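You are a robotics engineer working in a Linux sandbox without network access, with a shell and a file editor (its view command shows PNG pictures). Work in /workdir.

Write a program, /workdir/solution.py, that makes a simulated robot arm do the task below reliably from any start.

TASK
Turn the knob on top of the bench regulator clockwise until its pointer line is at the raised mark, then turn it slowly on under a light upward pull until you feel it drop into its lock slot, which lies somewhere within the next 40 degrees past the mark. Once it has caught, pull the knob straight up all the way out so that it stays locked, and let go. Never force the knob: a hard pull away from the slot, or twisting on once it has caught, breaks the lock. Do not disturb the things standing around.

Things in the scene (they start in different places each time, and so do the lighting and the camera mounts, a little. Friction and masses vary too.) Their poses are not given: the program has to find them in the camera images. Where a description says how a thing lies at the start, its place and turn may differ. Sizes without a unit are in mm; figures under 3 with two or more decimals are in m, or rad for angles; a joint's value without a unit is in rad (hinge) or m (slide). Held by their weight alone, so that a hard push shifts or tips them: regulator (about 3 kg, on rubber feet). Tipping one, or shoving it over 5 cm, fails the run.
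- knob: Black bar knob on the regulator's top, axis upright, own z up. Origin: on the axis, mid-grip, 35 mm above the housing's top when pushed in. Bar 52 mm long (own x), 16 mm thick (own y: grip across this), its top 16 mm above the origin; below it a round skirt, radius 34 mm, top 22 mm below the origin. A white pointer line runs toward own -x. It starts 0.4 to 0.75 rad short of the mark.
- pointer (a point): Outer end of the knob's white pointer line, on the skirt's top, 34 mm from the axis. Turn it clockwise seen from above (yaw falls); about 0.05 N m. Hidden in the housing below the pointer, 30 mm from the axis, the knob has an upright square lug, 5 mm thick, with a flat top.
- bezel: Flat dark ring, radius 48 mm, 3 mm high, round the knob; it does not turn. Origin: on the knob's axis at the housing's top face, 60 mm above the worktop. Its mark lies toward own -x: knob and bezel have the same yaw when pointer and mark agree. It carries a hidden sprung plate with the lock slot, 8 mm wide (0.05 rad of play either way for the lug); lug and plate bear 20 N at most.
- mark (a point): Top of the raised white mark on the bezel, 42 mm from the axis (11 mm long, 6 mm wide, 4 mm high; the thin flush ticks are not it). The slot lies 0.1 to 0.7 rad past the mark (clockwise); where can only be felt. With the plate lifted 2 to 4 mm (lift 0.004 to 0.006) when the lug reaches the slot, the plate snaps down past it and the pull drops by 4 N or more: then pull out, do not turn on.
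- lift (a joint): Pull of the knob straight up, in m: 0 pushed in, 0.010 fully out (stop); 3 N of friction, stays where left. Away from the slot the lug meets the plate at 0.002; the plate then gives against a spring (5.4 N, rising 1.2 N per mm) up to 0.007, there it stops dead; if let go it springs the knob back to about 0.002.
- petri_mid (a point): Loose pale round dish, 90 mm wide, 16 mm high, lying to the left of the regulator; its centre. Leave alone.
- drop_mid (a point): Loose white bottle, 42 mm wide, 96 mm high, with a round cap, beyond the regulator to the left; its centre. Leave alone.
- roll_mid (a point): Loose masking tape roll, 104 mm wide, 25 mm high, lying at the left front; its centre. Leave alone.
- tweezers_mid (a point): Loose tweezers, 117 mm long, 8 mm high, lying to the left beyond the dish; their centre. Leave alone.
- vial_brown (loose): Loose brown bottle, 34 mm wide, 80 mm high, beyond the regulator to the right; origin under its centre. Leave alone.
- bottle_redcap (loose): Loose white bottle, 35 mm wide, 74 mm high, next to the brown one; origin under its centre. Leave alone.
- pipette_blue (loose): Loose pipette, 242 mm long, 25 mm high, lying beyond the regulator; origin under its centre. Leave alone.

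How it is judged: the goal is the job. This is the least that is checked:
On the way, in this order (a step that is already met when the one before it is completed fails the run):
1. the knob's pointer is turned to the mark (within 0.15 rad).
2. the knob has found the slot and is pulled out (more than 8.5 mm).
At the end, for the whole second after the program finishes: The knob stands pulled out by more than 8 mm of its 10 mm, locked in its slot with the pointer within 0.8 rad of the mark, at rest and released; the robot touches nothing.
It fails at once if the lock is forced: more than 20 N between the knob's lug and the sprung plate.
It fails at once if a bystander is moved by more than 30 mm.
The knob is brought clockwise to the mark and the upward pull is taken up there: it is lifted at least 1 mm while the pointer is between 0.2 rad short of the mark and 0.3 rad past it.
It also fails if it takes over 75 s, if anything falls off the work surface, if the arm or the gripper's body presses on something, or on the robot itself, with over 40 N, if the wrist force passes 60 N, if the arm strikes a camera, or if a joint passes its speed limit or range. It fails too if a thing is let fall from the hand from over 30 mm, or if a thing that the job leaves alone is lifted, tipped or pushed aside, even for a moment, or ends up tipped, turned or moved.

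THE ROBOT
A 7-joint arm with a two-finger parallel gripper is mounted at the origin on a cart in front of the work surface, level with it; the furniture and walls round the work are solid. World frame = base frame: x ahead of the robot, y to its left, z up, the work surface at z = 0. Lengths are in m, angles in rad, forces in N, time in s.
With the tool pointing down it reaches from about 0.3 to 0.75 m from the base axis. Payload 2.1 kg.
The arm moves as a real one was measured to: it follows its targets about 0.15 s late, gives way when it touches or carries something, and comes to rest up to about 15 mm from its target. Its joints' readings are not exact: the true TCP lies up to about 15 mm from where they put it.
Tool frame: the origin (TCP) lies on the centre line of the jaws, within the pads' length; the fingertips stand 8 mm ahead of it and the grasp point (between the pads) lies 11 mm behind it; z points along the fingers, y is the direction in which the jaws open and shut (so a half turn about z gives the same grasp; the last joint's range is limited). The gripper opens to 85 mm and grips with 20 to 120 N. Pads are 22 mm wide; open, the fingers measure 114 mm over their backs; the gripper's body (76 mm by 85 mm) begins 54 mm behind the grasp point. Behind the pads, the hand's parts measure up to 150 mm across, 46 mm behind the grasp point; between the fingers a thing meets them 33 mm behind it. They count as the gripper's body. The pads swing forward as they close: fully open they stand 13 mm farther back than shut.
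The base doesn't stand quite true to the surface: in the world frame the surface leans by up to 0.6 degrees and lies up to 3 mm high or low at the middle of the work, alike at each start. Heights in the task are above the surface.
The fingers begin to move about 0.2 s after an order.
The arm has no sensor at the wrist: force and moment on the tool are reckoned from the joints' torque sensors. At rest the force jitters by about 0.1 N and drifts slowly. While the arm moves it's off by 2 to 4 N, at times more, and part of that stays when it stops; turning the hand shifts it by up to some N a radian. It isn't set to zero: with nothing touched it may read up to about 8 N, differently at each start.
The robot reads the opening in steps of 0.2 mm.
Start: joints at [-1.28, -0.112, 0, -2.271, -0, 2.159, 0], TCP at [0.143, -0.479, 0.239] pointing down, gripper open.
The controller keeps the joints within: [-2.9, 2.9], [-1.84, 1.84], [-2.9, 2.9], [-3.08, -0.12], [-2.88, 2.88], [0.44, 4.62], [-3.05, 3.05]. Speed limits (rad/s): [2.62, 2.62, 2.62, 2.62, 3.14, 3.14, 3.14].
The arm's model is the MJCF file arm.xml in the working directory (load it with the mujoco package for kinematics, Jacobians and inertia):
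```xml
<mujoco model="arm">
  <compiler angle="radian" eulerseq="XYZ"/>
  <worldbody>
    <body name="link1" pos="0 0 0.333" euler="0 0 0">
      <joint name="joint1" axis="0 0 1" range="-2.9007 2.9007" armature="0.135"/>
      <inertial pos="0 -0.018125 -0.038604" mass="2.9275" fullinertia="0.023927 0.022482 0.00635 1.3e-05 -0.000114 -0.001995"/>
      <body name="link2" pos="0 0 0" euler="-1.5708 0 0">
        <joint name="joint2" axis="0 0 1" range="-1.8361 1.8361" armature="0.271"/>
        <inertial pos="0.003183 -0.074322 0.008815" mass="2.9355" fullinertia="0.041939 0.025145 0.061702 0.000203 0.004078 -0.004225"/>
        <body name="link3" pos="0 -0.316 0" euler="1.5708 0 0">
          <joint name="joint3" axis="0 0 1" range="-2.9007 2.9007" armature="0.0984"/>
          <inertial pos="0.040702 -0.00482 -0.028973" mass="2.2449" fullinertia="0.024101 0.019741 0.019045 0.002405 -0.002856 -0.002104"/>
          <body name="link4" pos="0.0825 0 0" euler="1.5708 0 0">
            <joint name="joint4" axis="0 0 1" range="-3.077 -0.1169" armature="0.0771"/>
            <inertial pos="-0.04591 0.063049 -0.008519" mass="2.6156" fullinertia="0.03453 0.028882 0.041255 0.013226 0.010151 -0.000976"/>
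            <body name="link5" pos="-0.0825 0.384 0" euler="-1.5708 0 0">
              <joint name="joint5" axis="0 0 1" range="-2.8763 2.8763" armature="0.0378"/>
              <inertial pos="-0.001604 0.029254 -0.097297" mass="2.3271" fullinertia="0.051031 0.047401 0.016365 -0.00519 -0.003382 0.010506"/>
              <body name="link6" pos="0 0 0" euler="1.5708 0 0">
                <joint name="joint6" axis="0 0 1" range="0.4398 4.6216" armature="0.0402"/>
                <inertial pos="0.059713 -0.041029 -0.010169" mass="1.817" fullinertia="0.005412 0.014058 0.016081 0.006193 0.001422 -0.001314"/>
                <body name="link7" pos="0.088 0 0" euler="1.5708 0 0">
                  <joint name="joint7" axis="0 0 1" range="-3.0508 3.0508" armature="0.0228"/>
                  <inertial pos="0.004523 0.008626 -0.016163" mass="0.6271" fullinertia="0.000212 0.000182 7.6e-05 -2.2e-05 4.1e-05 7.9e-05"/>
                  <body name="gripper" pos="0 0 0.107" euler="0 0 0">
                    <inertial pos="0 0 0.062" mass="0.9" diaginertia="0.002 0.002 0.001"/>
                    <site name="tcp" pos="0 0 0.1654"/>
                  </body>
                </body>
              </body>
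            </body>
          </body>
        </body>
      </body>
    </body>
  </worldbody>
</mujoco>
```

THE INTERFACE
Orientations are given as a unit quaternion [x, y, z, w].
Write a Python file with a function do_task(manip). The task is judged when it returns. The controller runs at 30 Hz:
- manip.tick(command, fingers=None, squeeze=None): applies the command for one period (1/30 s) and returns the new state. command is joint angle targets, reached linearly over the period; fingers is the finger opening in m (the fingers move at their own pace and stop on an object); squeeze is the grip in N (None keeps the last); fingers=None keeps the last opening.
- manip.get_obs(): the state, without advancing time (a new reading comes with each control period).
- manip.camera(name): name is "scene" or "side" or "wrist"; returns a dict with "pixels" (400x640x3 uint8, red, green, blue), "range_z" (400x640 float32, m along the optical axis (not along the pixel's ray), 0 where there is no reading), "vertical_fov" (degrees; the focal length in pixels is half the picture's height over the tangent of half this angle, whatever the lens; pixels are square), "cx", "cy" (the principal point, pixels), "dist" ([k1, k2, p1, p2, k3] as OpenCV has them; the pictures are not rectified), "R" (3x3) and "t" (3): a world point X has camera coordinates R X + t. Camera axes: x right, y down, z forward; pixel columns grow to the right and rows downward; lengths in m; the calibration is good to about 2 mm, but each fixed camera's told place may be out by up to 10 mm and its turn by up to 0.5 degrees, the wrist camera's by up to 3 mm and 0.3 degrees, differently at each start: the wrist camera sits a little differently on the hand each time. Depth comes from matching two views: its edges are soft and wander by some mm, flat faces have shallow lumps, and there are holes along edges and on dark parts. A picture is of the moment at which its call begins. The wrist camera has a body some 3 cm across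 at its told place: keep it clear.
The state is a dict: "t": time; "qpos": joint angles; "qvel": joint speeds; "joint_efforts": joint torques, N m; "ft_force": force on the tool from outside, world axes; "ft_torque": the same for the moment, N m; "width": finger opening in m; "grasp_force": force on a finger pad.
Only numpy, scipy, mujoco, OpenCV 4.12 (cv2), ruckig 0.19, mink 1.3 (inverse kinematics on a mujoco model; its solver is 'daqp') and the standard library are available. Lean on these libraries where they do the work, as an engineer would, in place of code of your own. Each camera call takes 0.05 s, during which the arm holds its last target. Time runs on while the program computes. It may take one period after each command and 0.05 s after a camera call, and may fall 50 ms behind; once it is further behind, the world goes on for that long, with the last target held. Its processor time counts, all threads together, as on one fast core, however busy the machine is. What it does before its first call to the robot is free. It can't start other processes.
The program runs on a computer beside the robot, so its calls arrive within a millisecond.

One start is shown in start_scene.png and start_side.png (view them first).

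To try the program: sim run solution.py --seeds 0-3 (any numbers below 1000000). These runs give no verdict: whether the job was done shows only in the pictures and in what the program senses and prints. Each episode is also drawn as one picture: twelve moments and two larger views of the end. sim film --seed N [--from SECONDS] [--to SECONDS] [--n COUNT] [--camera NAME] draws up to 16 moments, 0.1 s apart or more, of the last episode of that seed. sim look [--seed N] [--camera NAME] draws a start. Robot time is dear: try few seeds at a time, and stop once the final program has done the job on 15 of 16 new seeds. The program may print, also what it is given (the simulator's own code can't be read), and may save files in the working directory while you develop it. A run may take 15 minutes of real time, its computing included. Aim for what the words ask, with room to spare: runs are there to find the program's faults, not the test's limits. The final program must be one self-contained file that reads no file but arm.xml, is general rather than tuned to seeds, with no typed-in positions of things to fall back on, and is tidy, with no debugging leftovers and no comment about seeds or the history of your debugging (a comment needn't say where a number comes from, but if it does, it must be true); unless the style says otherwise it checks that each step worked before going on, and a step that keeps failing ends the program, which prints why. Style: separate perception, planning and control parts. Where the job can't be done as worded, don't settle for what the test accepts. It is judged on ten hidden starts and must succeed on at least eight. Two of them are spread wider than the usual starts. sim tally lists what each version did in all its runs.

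View /workdir/start_scene.png

View /workdir/start_side.png

```bash
cd /workdir; ls -la; sim --help; sim run --help; sim look --help; sim film --help; nproc; python -V
```

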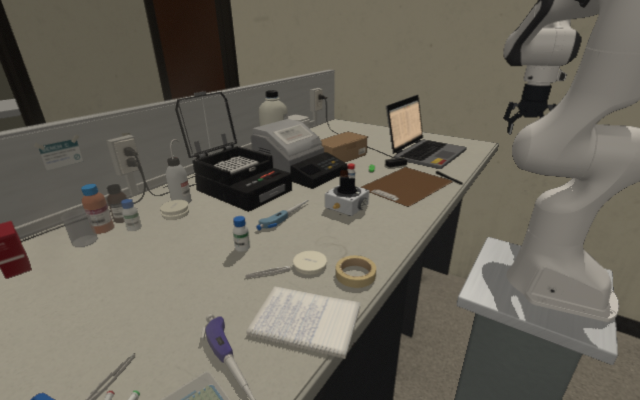

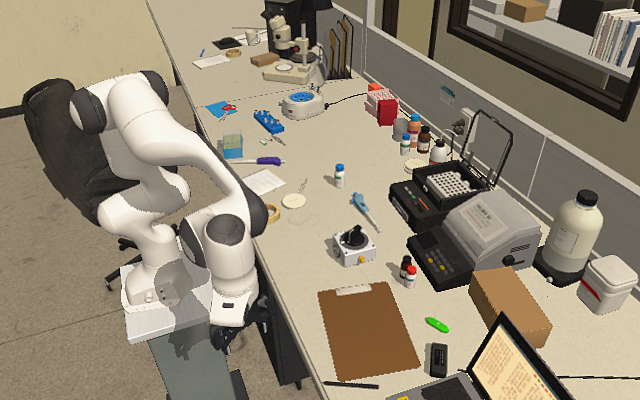

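```text
total 724
drwxr-xr-x  3 agent agent   4096 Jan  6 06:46 .
drwxr-xr-x 23 root  root    4096 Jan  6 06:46 ..
-rw-r--r--  1 agent agent   2521 Jan  1  1970 arm.xml
drwxr-xr-x  2 agent agent   4096 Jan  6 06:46 pics
-rw-r--r--  1 agent agent 276697 Jan  1  1970 start_scene.png
-rw-r--r--  1 agent agent 445536 Jan  1  1970 start_side.png
usage: sim [-h] {run,look,film,tally} ...

positional arguments:
  {run,look,film,tally}

options:
  -h, --help            show this help message and exit
usage: sim run [-h] [--seeds SEEDS] [--film] program

positional arguments:
  program

options:
  -h, --help     show this help message and exit
  --seeds SEEDS
  --film
usage: sim look [-h] [--seed SEED] [--camera CAMERA]

options:
  -h, --help       show this help message and exit
  --seed SEED
  --camera CAMERA
usage: sim film [-h] [--seed SEED] [--from START] [--to STOP] [--n N]
                [--camera CAMERA]

options:
  -h, --help       show this help message and exit
  --seed SEED
  --from START
  --to STOP
  --n N
  --camera CAMERA
4
Python 3.13.15
```

```bash
cd /workdir; mkdir -p dev; cat > dev/probe0.py <<'E'
import numpy as np, pickle, time
def do_task(manip):
    d={n:manip.camera(n) for n in ("scene","side","wrist")}
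    d['obs']=manip.get_obs()
    print(d['obs'])
    for n in ("scene","side","wrist"):
        c=d[n]; print(n,{k:v for k,v in c.items() if k not in('pixels','range_z')}, -np.array(c['R']).T@c['t'])
    pickle.dump(d,open('/workdir/dev/s_%d.pkl'%int(time.time()*1000),'wb'))
E
sim run dev/probe0.py --seeds 0-3; ls dev pics
```

```text
seed 0: ran (1.45 s)
  peaks (forces smoothed over 0.04 s; joint_speed as a share of its limit): {'wrist_N': 0.05, 'joint_speed': 0.0}
  printed:
    {'t': 0.15, 'qpos': array([-1.28000684e+00, -1.07958098e-01,  1.05636515e-05, -2.27013716e+00,
           -6.14950086e-06,  2.15931356e+00,  1.39775277e-05]), 'qvel': array([-0.00050479, -0.00036157,  0.0002844 , -0.00100196,  0.00051967,
            0.00073078,  0.00013979]), 'joint_efforts': array([ -1.59747365, -30.25478594,  -1.73236048,  26.02763412,
             0.26642419,   3.34489052,  -0.03759361]), 'ft_force': array([ 2.55002876,  2.71772692, -4.51284589]), 'ft_torque': array([ 0.43695426, -0.22955367,  0.11122189]), 'grasp_force': 0.0, 'width': 0.085374}
    scene {'vertical_fov': 57.96050686674158, 'cx': 319.8460438741523, 'cy': 206.66737662555155, 'dist': array([0.01283609, 0.        , 0.        , 0.        , 0.        ]), 'R': array([[-0.85321123, -0.52128687, -0.01704713],
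           [-0.22485637,  0.39712945, -0.88979088],
           [ 0.47060622, -0.75534641, -0.45604998]]), 't': array([0.51477487, 0.15330532, 0.87292716])} [0.06287843 0.86682572 0.54328353]
    side {'vertical_fov': 45.846280200972274, 'cx': 318.8422633715663, 'cy': 202.10934148705303, 'dist': array([-0.06429946,  0.        ,  0.        ,  0.        ,  0.        ]), 'R': array([[ 0.91330639, -0.40675031, -0.02063071],
           [-0.25876098, -0.54040661, -0.80062691],
           [ 0.31450627,  0.7365561 , -0.59880792]]), 't': array([-0.46590246,  0.26410602,  1.47285321])} [ 0.03063045 -1.13162034  1.08379466]
    wrist {'vertical_fov': 48.20905364031381, 'cx': 314.8265256320374, 'cy': 209.24333681079278, 'dist': array([-0.09223526,  0.        ,  0.        ,  0.        ,  0.        ]), 'R': array([[ 9.58148242e-01,  2.86272296e-01,  3.44419448e-04],
           [ 2.75788855e-01, -9.23381625e-01,  2.67033485e-01],
           [ 7.67623195e-02, -2.55762677e-01, -9.63687189e-01]]), 't': array([ 0.0117022 , -0.51592324,  0.24367112])} [ 0.11236868 -0.41742208  0.37258749]
seed 1: ran (1.45 s)
  peaks (forces smoothed over 0.04 s; joint_speed as a share of its limit): {'wrist_N': 0.05, 'joint_speed': 0.0}
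  printed:
    {'t': 0.15, 'qpos': array([-1.28000198e+00, -1.07956099e-01, -1.75624613e-06, -2.27013479e+00,
           -2.13956277e-05,  2.15929412e+00,  3.61657101e-07]), 'qvel': array([-8.02916519e-05, -9.99517851e-04, -3.38375826e-04, -4.88068229e-04,
           -6.56105071e-04,  1.21754005e-04,  8.06056547e-04]), 'joint_efforts': array([  0.86433429, -28.60938302,   0.82489718,  22.59646975,
             0.73939758,   2.07253735,  -0.08742544]), 'ft_force': array([-0.20136693, -4.16337174, -1.19037548]), 'ft_torque': array([-0.01910681,  0.0107179 , -0.02803598]), 'grasp_force': 0.0, 'width': 0.085374}
    scene {'vertical_fov': 57.96050686674158, 'cx': 319.8460438741523, 'cy': 206.66737662555155, 'dist': array([0.01283609, 0.        , 0.        , 0.        , 0.        ]), 'R': array([[-8.28875707e-01, -5.59432803e-01,  4.20984786e-05],
           [-2.56914270e-01,  3.80586548e-01, -8.88340553e-01],
           [ 4.96950823e-01, -7.36334719e-01, -4.59185214e-01]]), 't': array([0.56279554, 0.16482785, 0.8613651 ])} [0.08077809 0.88636805 0.54192569]
    side {'vertical_fov': 45.846280200972274, 'cx': 318.8422633715663, 'cy': 202.10934148705303, 'dist': array([-0.06429946,  0.        ,  0.        ,  0.        ,  0.        ]), 'R': array([[ 0.91826317, -0.39589642, -0.00766639],
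           [-0.2513556 , -0.56782893, -0.78383076],
           [ 0.30596259,  0.72168991, -0.62092718]]), 't': array([-0.48202946,  0.24032576,  1.48605405])} [ 0.04836017 -1.12684004  1.10741064]
    wrist {'vertical_fov': 48.20905364031381, 'cx': 314.8265256320374, 'cy': 209.24333681079278, 'dist': array([-0.09223526,  0.        ,  0.        ,  0.        ,  0.        ]), 'R': array([[ 9.58148242e-01,  2.86272296e-01,  3.44419448e-04],
           [ 2.75788855e-01, -9.23381625e-01,  2.67033485e-01],
           [ 7.67623195e-02, -2.55762677e-01, -9.63687189e-01]]), 't': array([ 0.01170222, -0.51592356,  0.2436724 ])} [ 0.11236865 -0.41742206  0.3725888 ]
seed 2: ran (1.45 s)
  peaks (forces smoothed over 0.04 s; joint_speed as a share of its limit): {'wrist_N': 0.05, 'joint_speed': 0.0}
  printed:
    {'t': 0.15, 'qpos': array([-1.27999598e+00, -1.07942543e-01,  1.54950870e-06, -2.27014453e+00,
           -6.34712724e-06,  2.15930235e+00, -5.34450565e-06]), 'qvel': array([ 0.00039976, -0.00050212,  0.00054921, -0.00096121, -0.00056856,
           -0.00031481,  0.00038937]), 'joint_efforts': array([  0.22919407, -29.99625201,   0.12664738,  24.95916035,
             0.4143304 ,   2.70838171,   0.07047212]), 'ft_force': array([-0.2752351 , -0.48788847, -4.3372785 ]), 'ft_torque': array([ 0.09391561, -0.33953654,  0.03209737]), 'grasp_force': 0.0, 'width': 0.085374}
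    scene {'vertical_fov': 57.96050686674158, 'cx': 319.8460438741523, 'cy': 206.66737662555155, 'dist': array([0.01283609, 0.        , 0.        , 0.        , 0.        ]), 'R': array([[-0.83565122, -0.54922325,  0.00639195],
           [-0.25961262,  0.38469553, -0.8857825 ],
           [ 0.48403338, -0.74186466, -0.46405658]]), 't': array([0.52178689, 0.16549258, 0.87195873])} [0.05693868 0.8697886  0.54789338]
    side {'vertical_fov': 45.846280200972274, 'cx': 318.8422633715663, 'cy': 202.10934148705303, 'dist': array([-0.06429946,  0.        ,  0.        ,  0.        ,  0.        ]), 'R': array([[ 0.91866217, -0.39488288, -0.01128396],
           [-0.24187014, -0.53964753, -0.80639902],
           [ 0.31234381,  0.74353753, -0.59126415]]), 't': array([-0.48366101,  0.29331279,  1.47505786])} [ 0.05453949 -1.12946481  1.10321837]
    wrist {'vertical_fov': 48.20905364031381, 'cx': 314.8265256320374, 'cy': 209.24333681079278, 'dist': array([-0.09223526,  0.        ,  0.        ,  0.        ,  0.        ]), 'R': array([[ 9.58148242e-01,  2.86272296e-01,  3.44419448e-04],
           [ 2.75788855e-01, -9.23381625e-01,  2.67033485e-01],
           [ 7.67623195e-02, -2.55762677e-01, -9.63687189e-01]]), 't': array([ 0.0117021 , -0.51592553,  0.24367352])} [ 0.11236922 -0.41742354  0.37259041]
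seed 3: ran (1.45 s)
  peaks (forces smoothed over 0.04 s; joint_speed as a share of its limit): {'wrist_N': 0.05, 'joint_speed': 0.0}
  printed:
    {'t': 0.15, 'qpos': array([-1.27999974e+00, -1.07942872e-01,  4.41815787e-06, -2.27014258e+00,
            1.88346574e-06,  2.15928410e+00, -7.82786887e-06]), 'qvel': array([ 2.67774364e-04, -4.46028261e-04,  7.57739791e-04, -1.20403839e-03,
           -5.79070636e-04, -3.54918800e-05,  4.99319533e-04]), 'joint_efforts': array([ -0.91026287, -26.64789325,  -0.90313716,  22.18483316,
             0.4228196 ,   2.28418792,  -0.06438125]), 'ft_force': array([1.58434973, 0.8998011 , 2.0184196 ]), 'ft_torque': array([-0.00551643, -0.10092986,  0.0607504 ]), 'grasp_force': 0.0, 'width': 0.085374}
    scene {'vertical_fov': 57.96050686674158, 'cx': 319.8460438741523, 'cy': 206.66737662555155, 'dist': array([0.01283609, 0.        , 0.        , 0.        , 0.        ]), 'R': array([[-0.82729877, -0.56114046,  0.02642225],
           [-0.27448343,  0.36274253, -0.89054854],
           [ 0.49013834, -0.74400218, -0.45412021]]), 't': array([0.53665152, 0.19039261, 0.87410168])} [0.0678     0.88240694 0.55232156]
    side {'vertical_fov': 45.846280200972274, 'cx': 318.8422633715663, 'cy': 202.10934148705303, 'dist': array([-0.06429946,  0.        ,  0.        ,  0.        ,  0.        ]), 'R': array([[ 0.92341126, -0.38272537,  0.02886064],
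           [-0.21090705, -0.56880801, -0.79496897],
           [ 0.32067096,  0.72799639, -0.6059632 ]]), 't': array([-0.49217488,  0.23851007,  1.48002989])} [ 0.03018068 -1.13015779  1.10065623]
    wrist {'vertical_fov': 48.20905364031381, 'cx': 314.8265256320374, 'cy': 209.24333681079278, 'dist': array([-0.09223526,  0.        ,  0.        ,  0.        ,  0.        ]), 'R': array([[ 9.58148242e-01,  2.86272296e-01,  3.44419448e-04],
           [ 2.75788855e-01, -9.23381625e-01,  2.67033485e-01],
           [ 7.67623195e-02, -2.55762677e-01, -9.63687189e-01]]), 't': array([ 0.01170216, -0.51592399,  0.24367176])} [ 0.11236887 -0.41742259  0.3725883 ]
4 run
dev:
probe0.py
s_1799218041155.pkl
s_1799218041214.pkl
s_1799218041487.pkl
s_1799218041521.pkl

pics:
```

```bash
cd /workdir; cat > dev/v.py <<'E'
import pickle,glob,numpy as np,cv2
rows=[]
for f in sorted(glob.glob('dev/s_*.pkl')):
    d=pickle.load(open(f,'rb')); row=[]
    for n in('scene','side'):
        c=d[n]; fl=200/np.tan(np.radians(c['vertical_fov'])/2)
        K=np.array([[fl,0,c['cx']],[0,fl,c['cy']],[0,0,1]])
        u,v=np.meshgrid(np.arange(640),np.arange(400))
        p=cv2.undistortPoints(np.c_[u.ravel(),v.ravel()].astype(float)[:,None],K,c['dist'])[:,0]
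        z=c['range_z'].ravel(); X=(np.c_[p*z[:,None],z]-c['t'])@c['R']; ok=z>0
        col=c['pixels'].reshape(-1,3)
        im=np.zeros((400,300,3),np.uint8); h=np.zeros((400,300),np.uint8)
        i=((0.4-X[:,1])/0.002).astype(int); j=((X[:,0]-0.25)/0.002).astype(int)
        ok&=(i>=0)&(i<400)&(j>=0)&(j<300)&(X[:,2]<0.2)&(X[:,2]>-.03)
        for k in np.where(ok)[0][np.argsort(X[ok,2])]:
            im[i[k]:i[k]+2,j[k]:j[k]+2]=col[k,::-1]; h[i[k]:i[k]+2,j[k]:j[k]+2]=np.clip(X[k,2]/0.12*230+25,0,255)
        row+=[im,cv2.applyColorMap(h,cv2.COLORMAP_JET)]
    rows.append(np.hstack(row))
cv2.imwrite('dev/top.png',np.vstack(rows))
d=pickle.load(open(f,'rb'))
cv2.imwrite('dev/w.png',np.vstack([d['wrist']['pixels'][...,::-1],cv2.resize(d['side']['pixels'][180:305,260:460,::-1],(640,400),interpolation=cv2.INTER_CUBIC)]))
E
python dev/v.py
```

View /workdir/dev/top.png

View /workdir/dev/w.png

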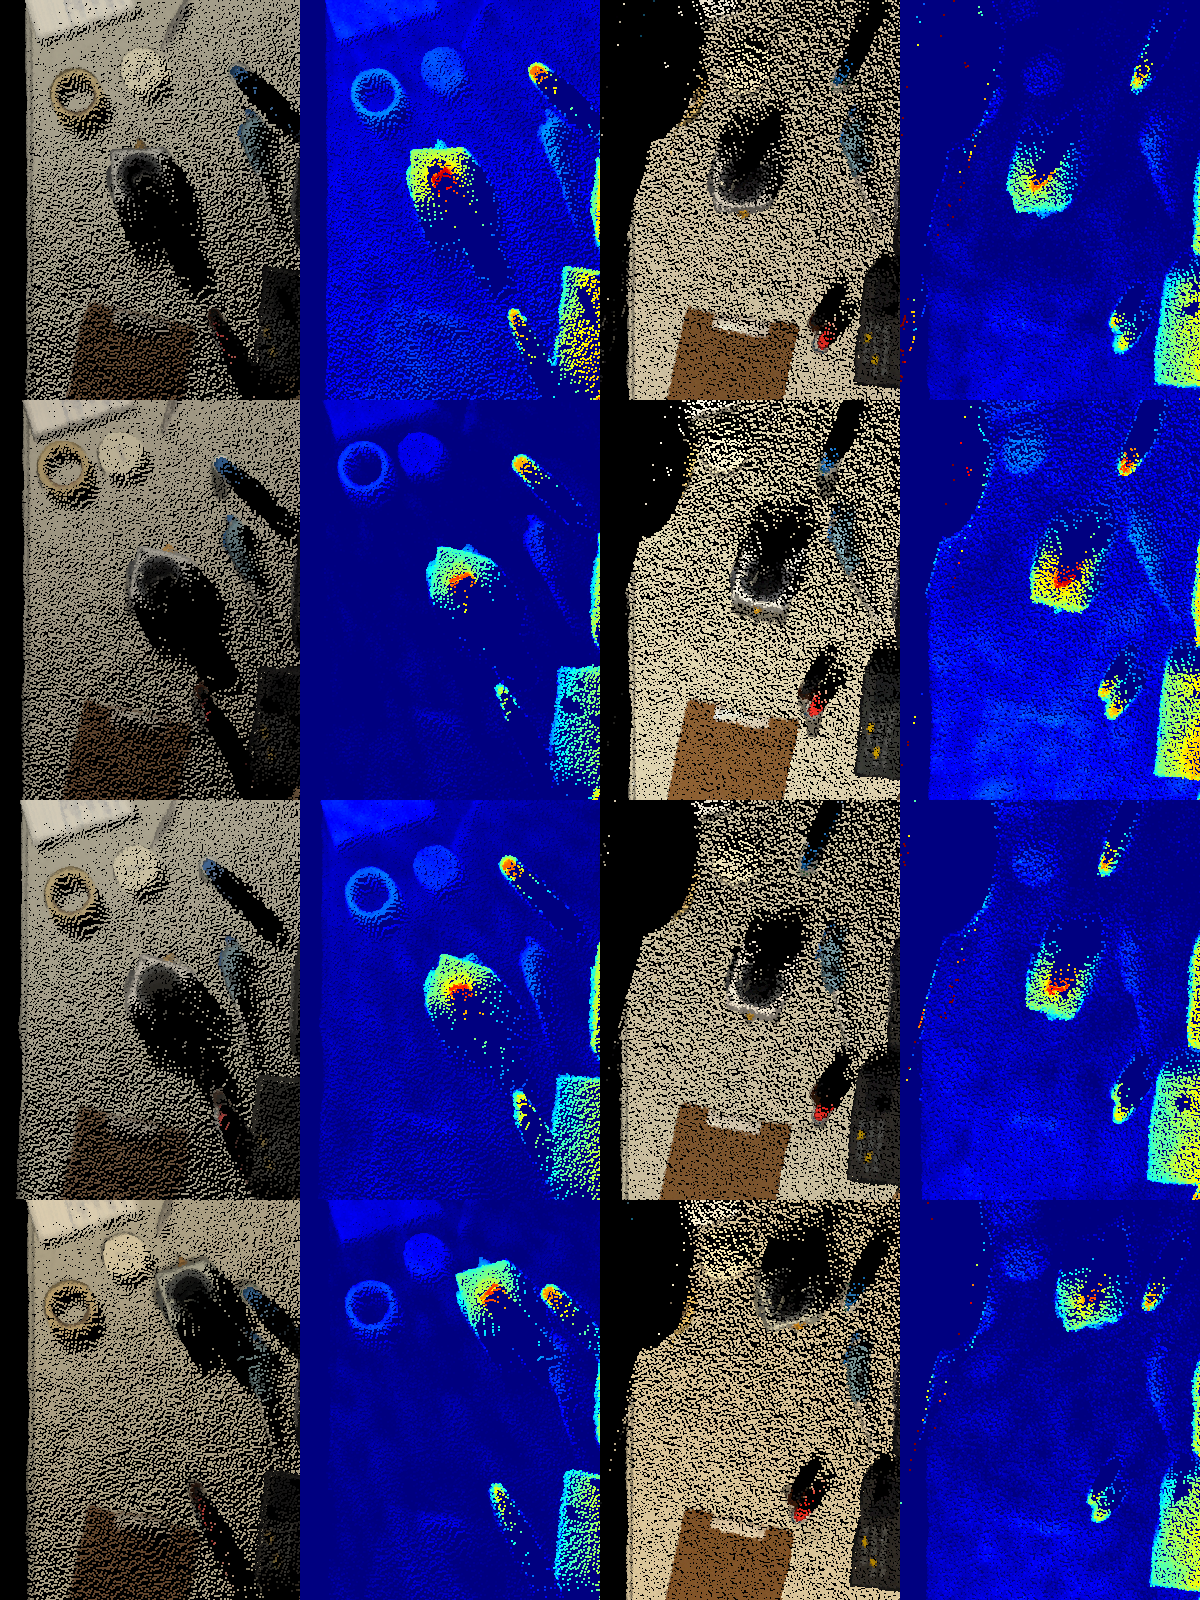

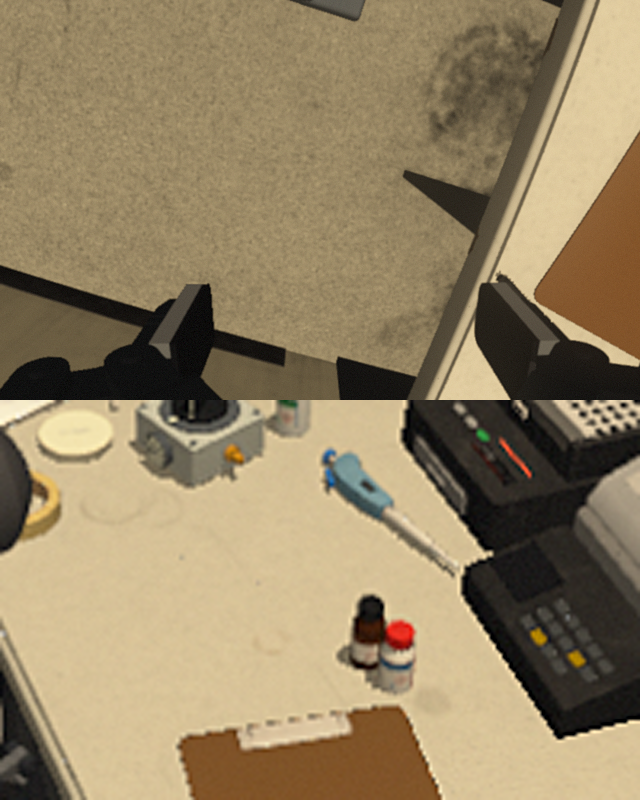

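```bash
cd /workdir; cat > dev/base.py <<'E'
import cv2, mink, mujoco, numpy as np, pickle, time
from ruckig import InputParameter, Ruckig, Trajectory
from scipy import ndimage, optimize
from scipy.spatial.transform import Rotation
DT=1/30
class View:
    def __init__(s,c):
        s.rgb=c['pixels']; s.depth=c['range_z']; s.R=np.array(c['R']); s.t=np.array(c['t']); s.dist=np.array(c['dist'],float)
        f=200/np.tan(np.radians(c['vertical_fov'])/2)
        s.K=np.array([[f,0,c['cx']],[0,f,c['cy']],[0,0,1]]); s.eye=-s.R.T@s.t
    def rays(s,uv):
        p=cv2.undistortPoints(np.asarray(uv,float).reshape(-1,1,2),s.K,s.dist)[:,0]
        return np.c_[p,np.ones(len(p))]@s.R
    def project(s,X):
        c=np.reshape(X,(-1,3))@s.R.T+s.t
        p=c[:,:2]/c[:,2:]; r2=(p**2).sum(1,keepdims=True)
        return p*(1+s.dist[0]*r2)*s.K[0,0]+s.K[:2,2]
    def cloud(s,step=1):
        v,u=np.nonzero(s.depth[::step,::step]>0); v*=step;u*=step
        return s.eye+s.rays(np.c_[u,v])*s.depth[v,u,None], s.rgb[v,u]
def plane(P,tols):
    A=np.c_[P[:,:2],np.ones(len(P))]; c=np.array([0,0,np.median(P[:,2])])
    for t in tols:
        k=abs(A@c-P[:,2])<t; c=np.linalg.lstsq(A[k],P[k,2],rcond=None)[0]
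    return c
def coarse(views,dbg=False):
    lo=np.array([0.2,-0.55]); cell=0.005; shape=(140,220)
    pts=[]
    for v in views:
        P,_=v.cloud()
        P=P[(P[:,0]>0.2)&(P[:,0]<0.9)&(abs(P[:,1])<0.55)&(P[:,2]>-0.04)&(P[:,2]<0.2)]
        c=plane(P[P[:,2]<0.04][::10],(0.02,0.01,0.005))
        P[:,2]-=P[:,:2]@c[:2]+c[2]; pts.append(P)
    P=np.vstack(pts); ij=((P[:,:2]-lo)/cell).astype(int)
    H=np.full(shape,-1.0,np.float32); np.maximum.at(H,(ij[:,0],ij[:,1]),P[:,2])
    seen=H>-1
    g=np.arange(-24,25)*cell; r=np.hypot(*np.meshgrid(g,g))
    def share(r0,r1,h0,h1):
        k=((r>=r0)&(r<r1)).astype(np.float32)
        return cv2.filter2D(((H>h0)&(H<h1)).astype(np.float32),-1,k)/(cv2.filter2D(seen.astype(np.float32),-1,k)+0.1*k.sum())
    S=share(0,0.02,0.075,0.125)*share(0.03,0.05,0.04,0.09)*share(0.085,0.115,-0.02,0.03)
    out=[]
    for _ in range(3):
        i=np.unravel_index(S.argmax(),shape); out.append((lo+(np.array(i)+.5)*cell,S[i]))
        S[max(i[0]-15,0):i[0]+15,max(i[1]-15,0):i[1]+15]=0
    return out
def down(yaw):
    return Rotation.from_euler('z',yaw).as_matrix()@np.diag([1.,-1,-1])
class Kin:
    def __init__(s):
        s.m=mujoco.MjModel.from_xml_path('arm.xml'); s.c=mink.Configuration(s.m)
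        s.task=mink.FrameTask('tcp','site',1.0,0.5); s.post=mink.PostureTask(s.m,np.array([0,0,.05,0,0,0,0])+1e-4); s.post.set_target(np.zeros(7))
        s.lim=[mink.ConfigurationLimit(s.m)]
    def fk(s,q):
        s.c.update(q); T=s.c.get_transform_frame_to_world('tcp','site'); return T.translation().copy(),T.rotation().as_matrix()
    def jac(s,q):
        s.c.update(q); J=np.zeros((6,7)); mujoco.mj_jacSite(s.m,s.c.data,J[:3],J[3:],0); return J
    def ik(s,p,R,q,n=50):
        s.c.update(q); s.task.set_target(mink.SE3.from_rotation_and_translation(mink.SO3.from_matrix(R),p))
        for _ in range(n):
            v=mink.solve_ik(s.c,[s.task,s.post],1.0,'daqp',damping=1e-5,limits=s.lim); s.c.integrate_inplace(v*min(1,.3/(abs(v).max()+1e-9)),1.0)
            if abs(v).max()<1e-5:break
        return s.c.q
def traj(a,b,v,acc,jerk):
    n=len(a); i=InputParameter(n); i.current_position=list(a); i.target_position=list(b)
    i.max_velocity=list(np.broadcast_to(v,n)); i.max_acceleration=list(np.broadcast_to(acc,n)); i.max_jerk=list(np.broadcast_to(jerk,n))
    from ruckig import Synchronization
    i.synchronization=Synchronization.Phase
    T=Trajectory(n); Ruckig(n).calculate(i,T)
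    return [np.array(T.at_time(min(t,T.duration))[0]) for t in np.arange(1,np.ceil(T.duration/DT)+1)*DT]
E
cat > dev/t.py <<'E'
import sys;sys.path.insert(0,'dev')
from base import *
import glob
k=Kin()
for f in sorted(glob.glob('dev/s_*.pkl')):
    d=pickle.load(open(f,'rb')); t=time.time(); V=[View(d['scene']),View(d['side'])];print(coarse(V),time.time()-t)
p,R=k.fk(d['obs']['qpos']); w=View(d['wrist']); print(p,R, R.T@(w.eye-p), w.R@R)
print(k.ik(np.array([.55,.1,.25]),down(0.5),d['obs']['qpos']))
P=np.vstack([v.cloud()[0] for v in V]); 
im=np.zeros((500,300),np.float32); ij=np.c_[(1-P[:,1])/.004,P[:,0]/.004].astype(int); ok=(ij[:,0]>=0)&(ij[:,0]<500)&(ij[:,1]>=0)&(ij[:,1]<300)
np.maximum.at(im,(ij[ok,0],ij[ok,1]),P[ok,2]); cv2.imwrite('dev/top.png',cv2.resize(cv2.applyColorMap(np.clip(im/.4*255,0,255).astype(np.uint8),2),None,fx=2,fy=2))
E
python dev/t.py
```

View /workdir/dev/top.png

```text
[(array([0.5275, 0.0425]), np.float32(0.65184814)), (array([0.8975, 0.0875]), np.float32(0.38175732)), (array([ 0.8975, -0.0025]), np.float32(0.28743237))] 0.17542219161987305
[(array([0.5675, 0.0425]), np.float32(0.6574071)), (array([ 0.8975, -0.0025]), np.float32(0.38032824)), (array([0.8925, 0.0925]), np.float32(0.2137938))] 0.13927125930786133
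[(array([0.5575, 0.0275]), np.float32(0.57498163)), (array([0.8975, 0.0725]), np.float32(0.43213457)), (array([ 0.8975, -0.0375]), np.float32(0.33757612))] 0.1780109405517578
[(array([0.6375, 0.2125]), np.float32(0.626496)), (array([0.8875, 0.0475]), np.float32(0.4238818)), (array([ 0.8975, -0.0575]), np.float32(0.35221902))] 0.15620636940002441
[ 0.14334627 -0.4789756   0.23780233] [[ 2.86722245e-01 -9.58013389e-01 -8.36913195e-04]
 [-9.58009412e-01 -2.86723467e-01  2.76051307e-03]
 [-2.88457113e-03  1.02702119e-05 -9.99995840e-01]] [-0.06823965  0.01202952 -0.13459007] [[ 4.69867903e-04 -9.99999826e-01 -3.56046507e-04]
 [ 9.62912810e-01  5.48507607e-04 -2.69812193e-01]
 [ 2.69812341e-01 -2.16065653e-04  9.62912901e-01]]
[ 1.79849529e-01  4.86018167e-02  7.60732914e-07 -2.05025280e+00
 -8.54884194e-06  2.09885441e+00 -3.20145748e-01]
```

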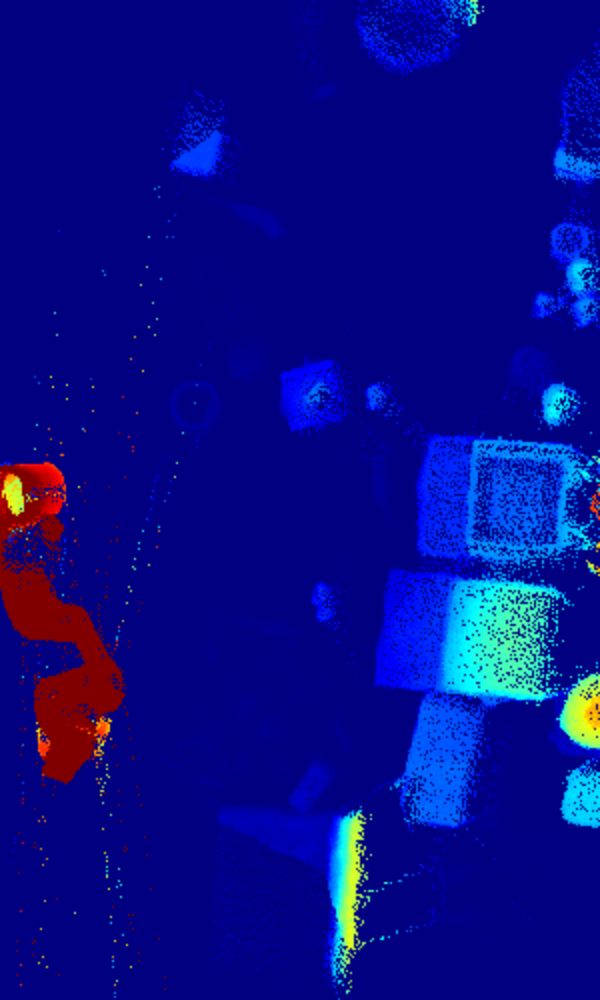

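```bash
cd /workdir; cat dev/base.py > dev/probe1.py; cat >> dev/probe1.py <<'E'
def do_task(manip):
    k=Kin(); log=[]; pics=[]
    V=[View(manip.camera(n)) for n in('scene','side')]
    xy=coarse(V)[0][0]; print(xy)
    q=manip.get_obs()['qpos'].copy(); st={'q':q,'tag':''}
    def tick(q,**kw):
        o=manip.tick(q,**kw); st['q']=q; log.append(dict(o,cmd=q.copy(),tag=st['tag']))
    def hold(T,**kw):
        for _ in range(int(T*30)): tick(st['q'],**kw)
    def snap(): pics.append((manip.camera('wrist'),manip.get_obs()))
    def line(a,b,v,acc):
        for x in traj(a,b,v,acc,np.array(acc)*10): tick(k.ik(x[:3],down(x[3]),st['q'],3))
    for x in traj(q,k.ik(np.r_[xy,.24],down(0),q),1.0,2.,10.): tick(x)
    hold(.7); snap()
    a=np.r_[xy,.24,0]; b=np.r_[xy,.16,0]
    st['tag']='down'; line(a,b,[.1,.1,.1,.5],[.3,.3,.3,2]); hold(.7); snap()
    hold(1.0,fingers=0.04); snap(); hold(.8,fingers=0.016); snap()
    st['tag']='up'; a=b; b=a+[0,0,.012,0]; line(a,b,[.004]*3+[.5],[.3,.3,.3,2]); hold(1); snap()
    st['tag']='yaw'; a=b; b=a+[0,0,0,-.3]; line(a,b,[.004]*3+[.08],[.3,.3,.3,2]); hold(1); snap()
    pickle.dump((log,pics),open('/workdir/dev/p1_%.3f.pkl'%xy.sum(),'wb'))
E
sim run dev/probe1.py --seeds 0,3 || sim run dev/probe1.py --seeds 2-3
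cat > dev/t.py <<'E'
import sys;sys.path.insert(0,'dev')
from base import *
import glob
ims=[]
for f in sorted(glob.glob('dev/p1_*.pkl')):
    log,pics=pickle.load(open(f,'rb'))
    ims.append(np.vstack([pics[i][0]['pixels'][...,::-1] for i in (0,1,3)]+[cv2.applyColorMap(np.clip((pics[1][0]['range_z']-.1)/.25*255,0,255).astype(np.uint8),2)]))
cv2.imwrite('dev/w.png',np.hstack(ims))
E
python dev/t.py; python -c "import matplotlib"
```

View /workdir/dev/w.png

```text
seed 0: ran (17.17 s)
  peaks (forces smoothed over 0.04 s; joint_speed as a share of its limit): {'wrist_N': 2.02, 'joint_speed': 0.39}
  printed:
    [0.5575 0.0275]
seed 3: ran (17.2 s)
  peaks (forces smoothed over 0.04 s; joint_speed as a share of its limit): {'wrist_N': 2.01, 'joint_speed': 0.39}
  printed:
    [0.5275 0.0425]
seed 0 drawn, picture: /workdir/pics/film_6_0.png
seed 3 drawn, picture: /workdir/pics/film_6_3.png
2 run
Traceback (most recent call last):
  File "<string>", line 1, in <module>
    import matplotlib
ModuleNotFoundError: No module named 'matplotlib'
```

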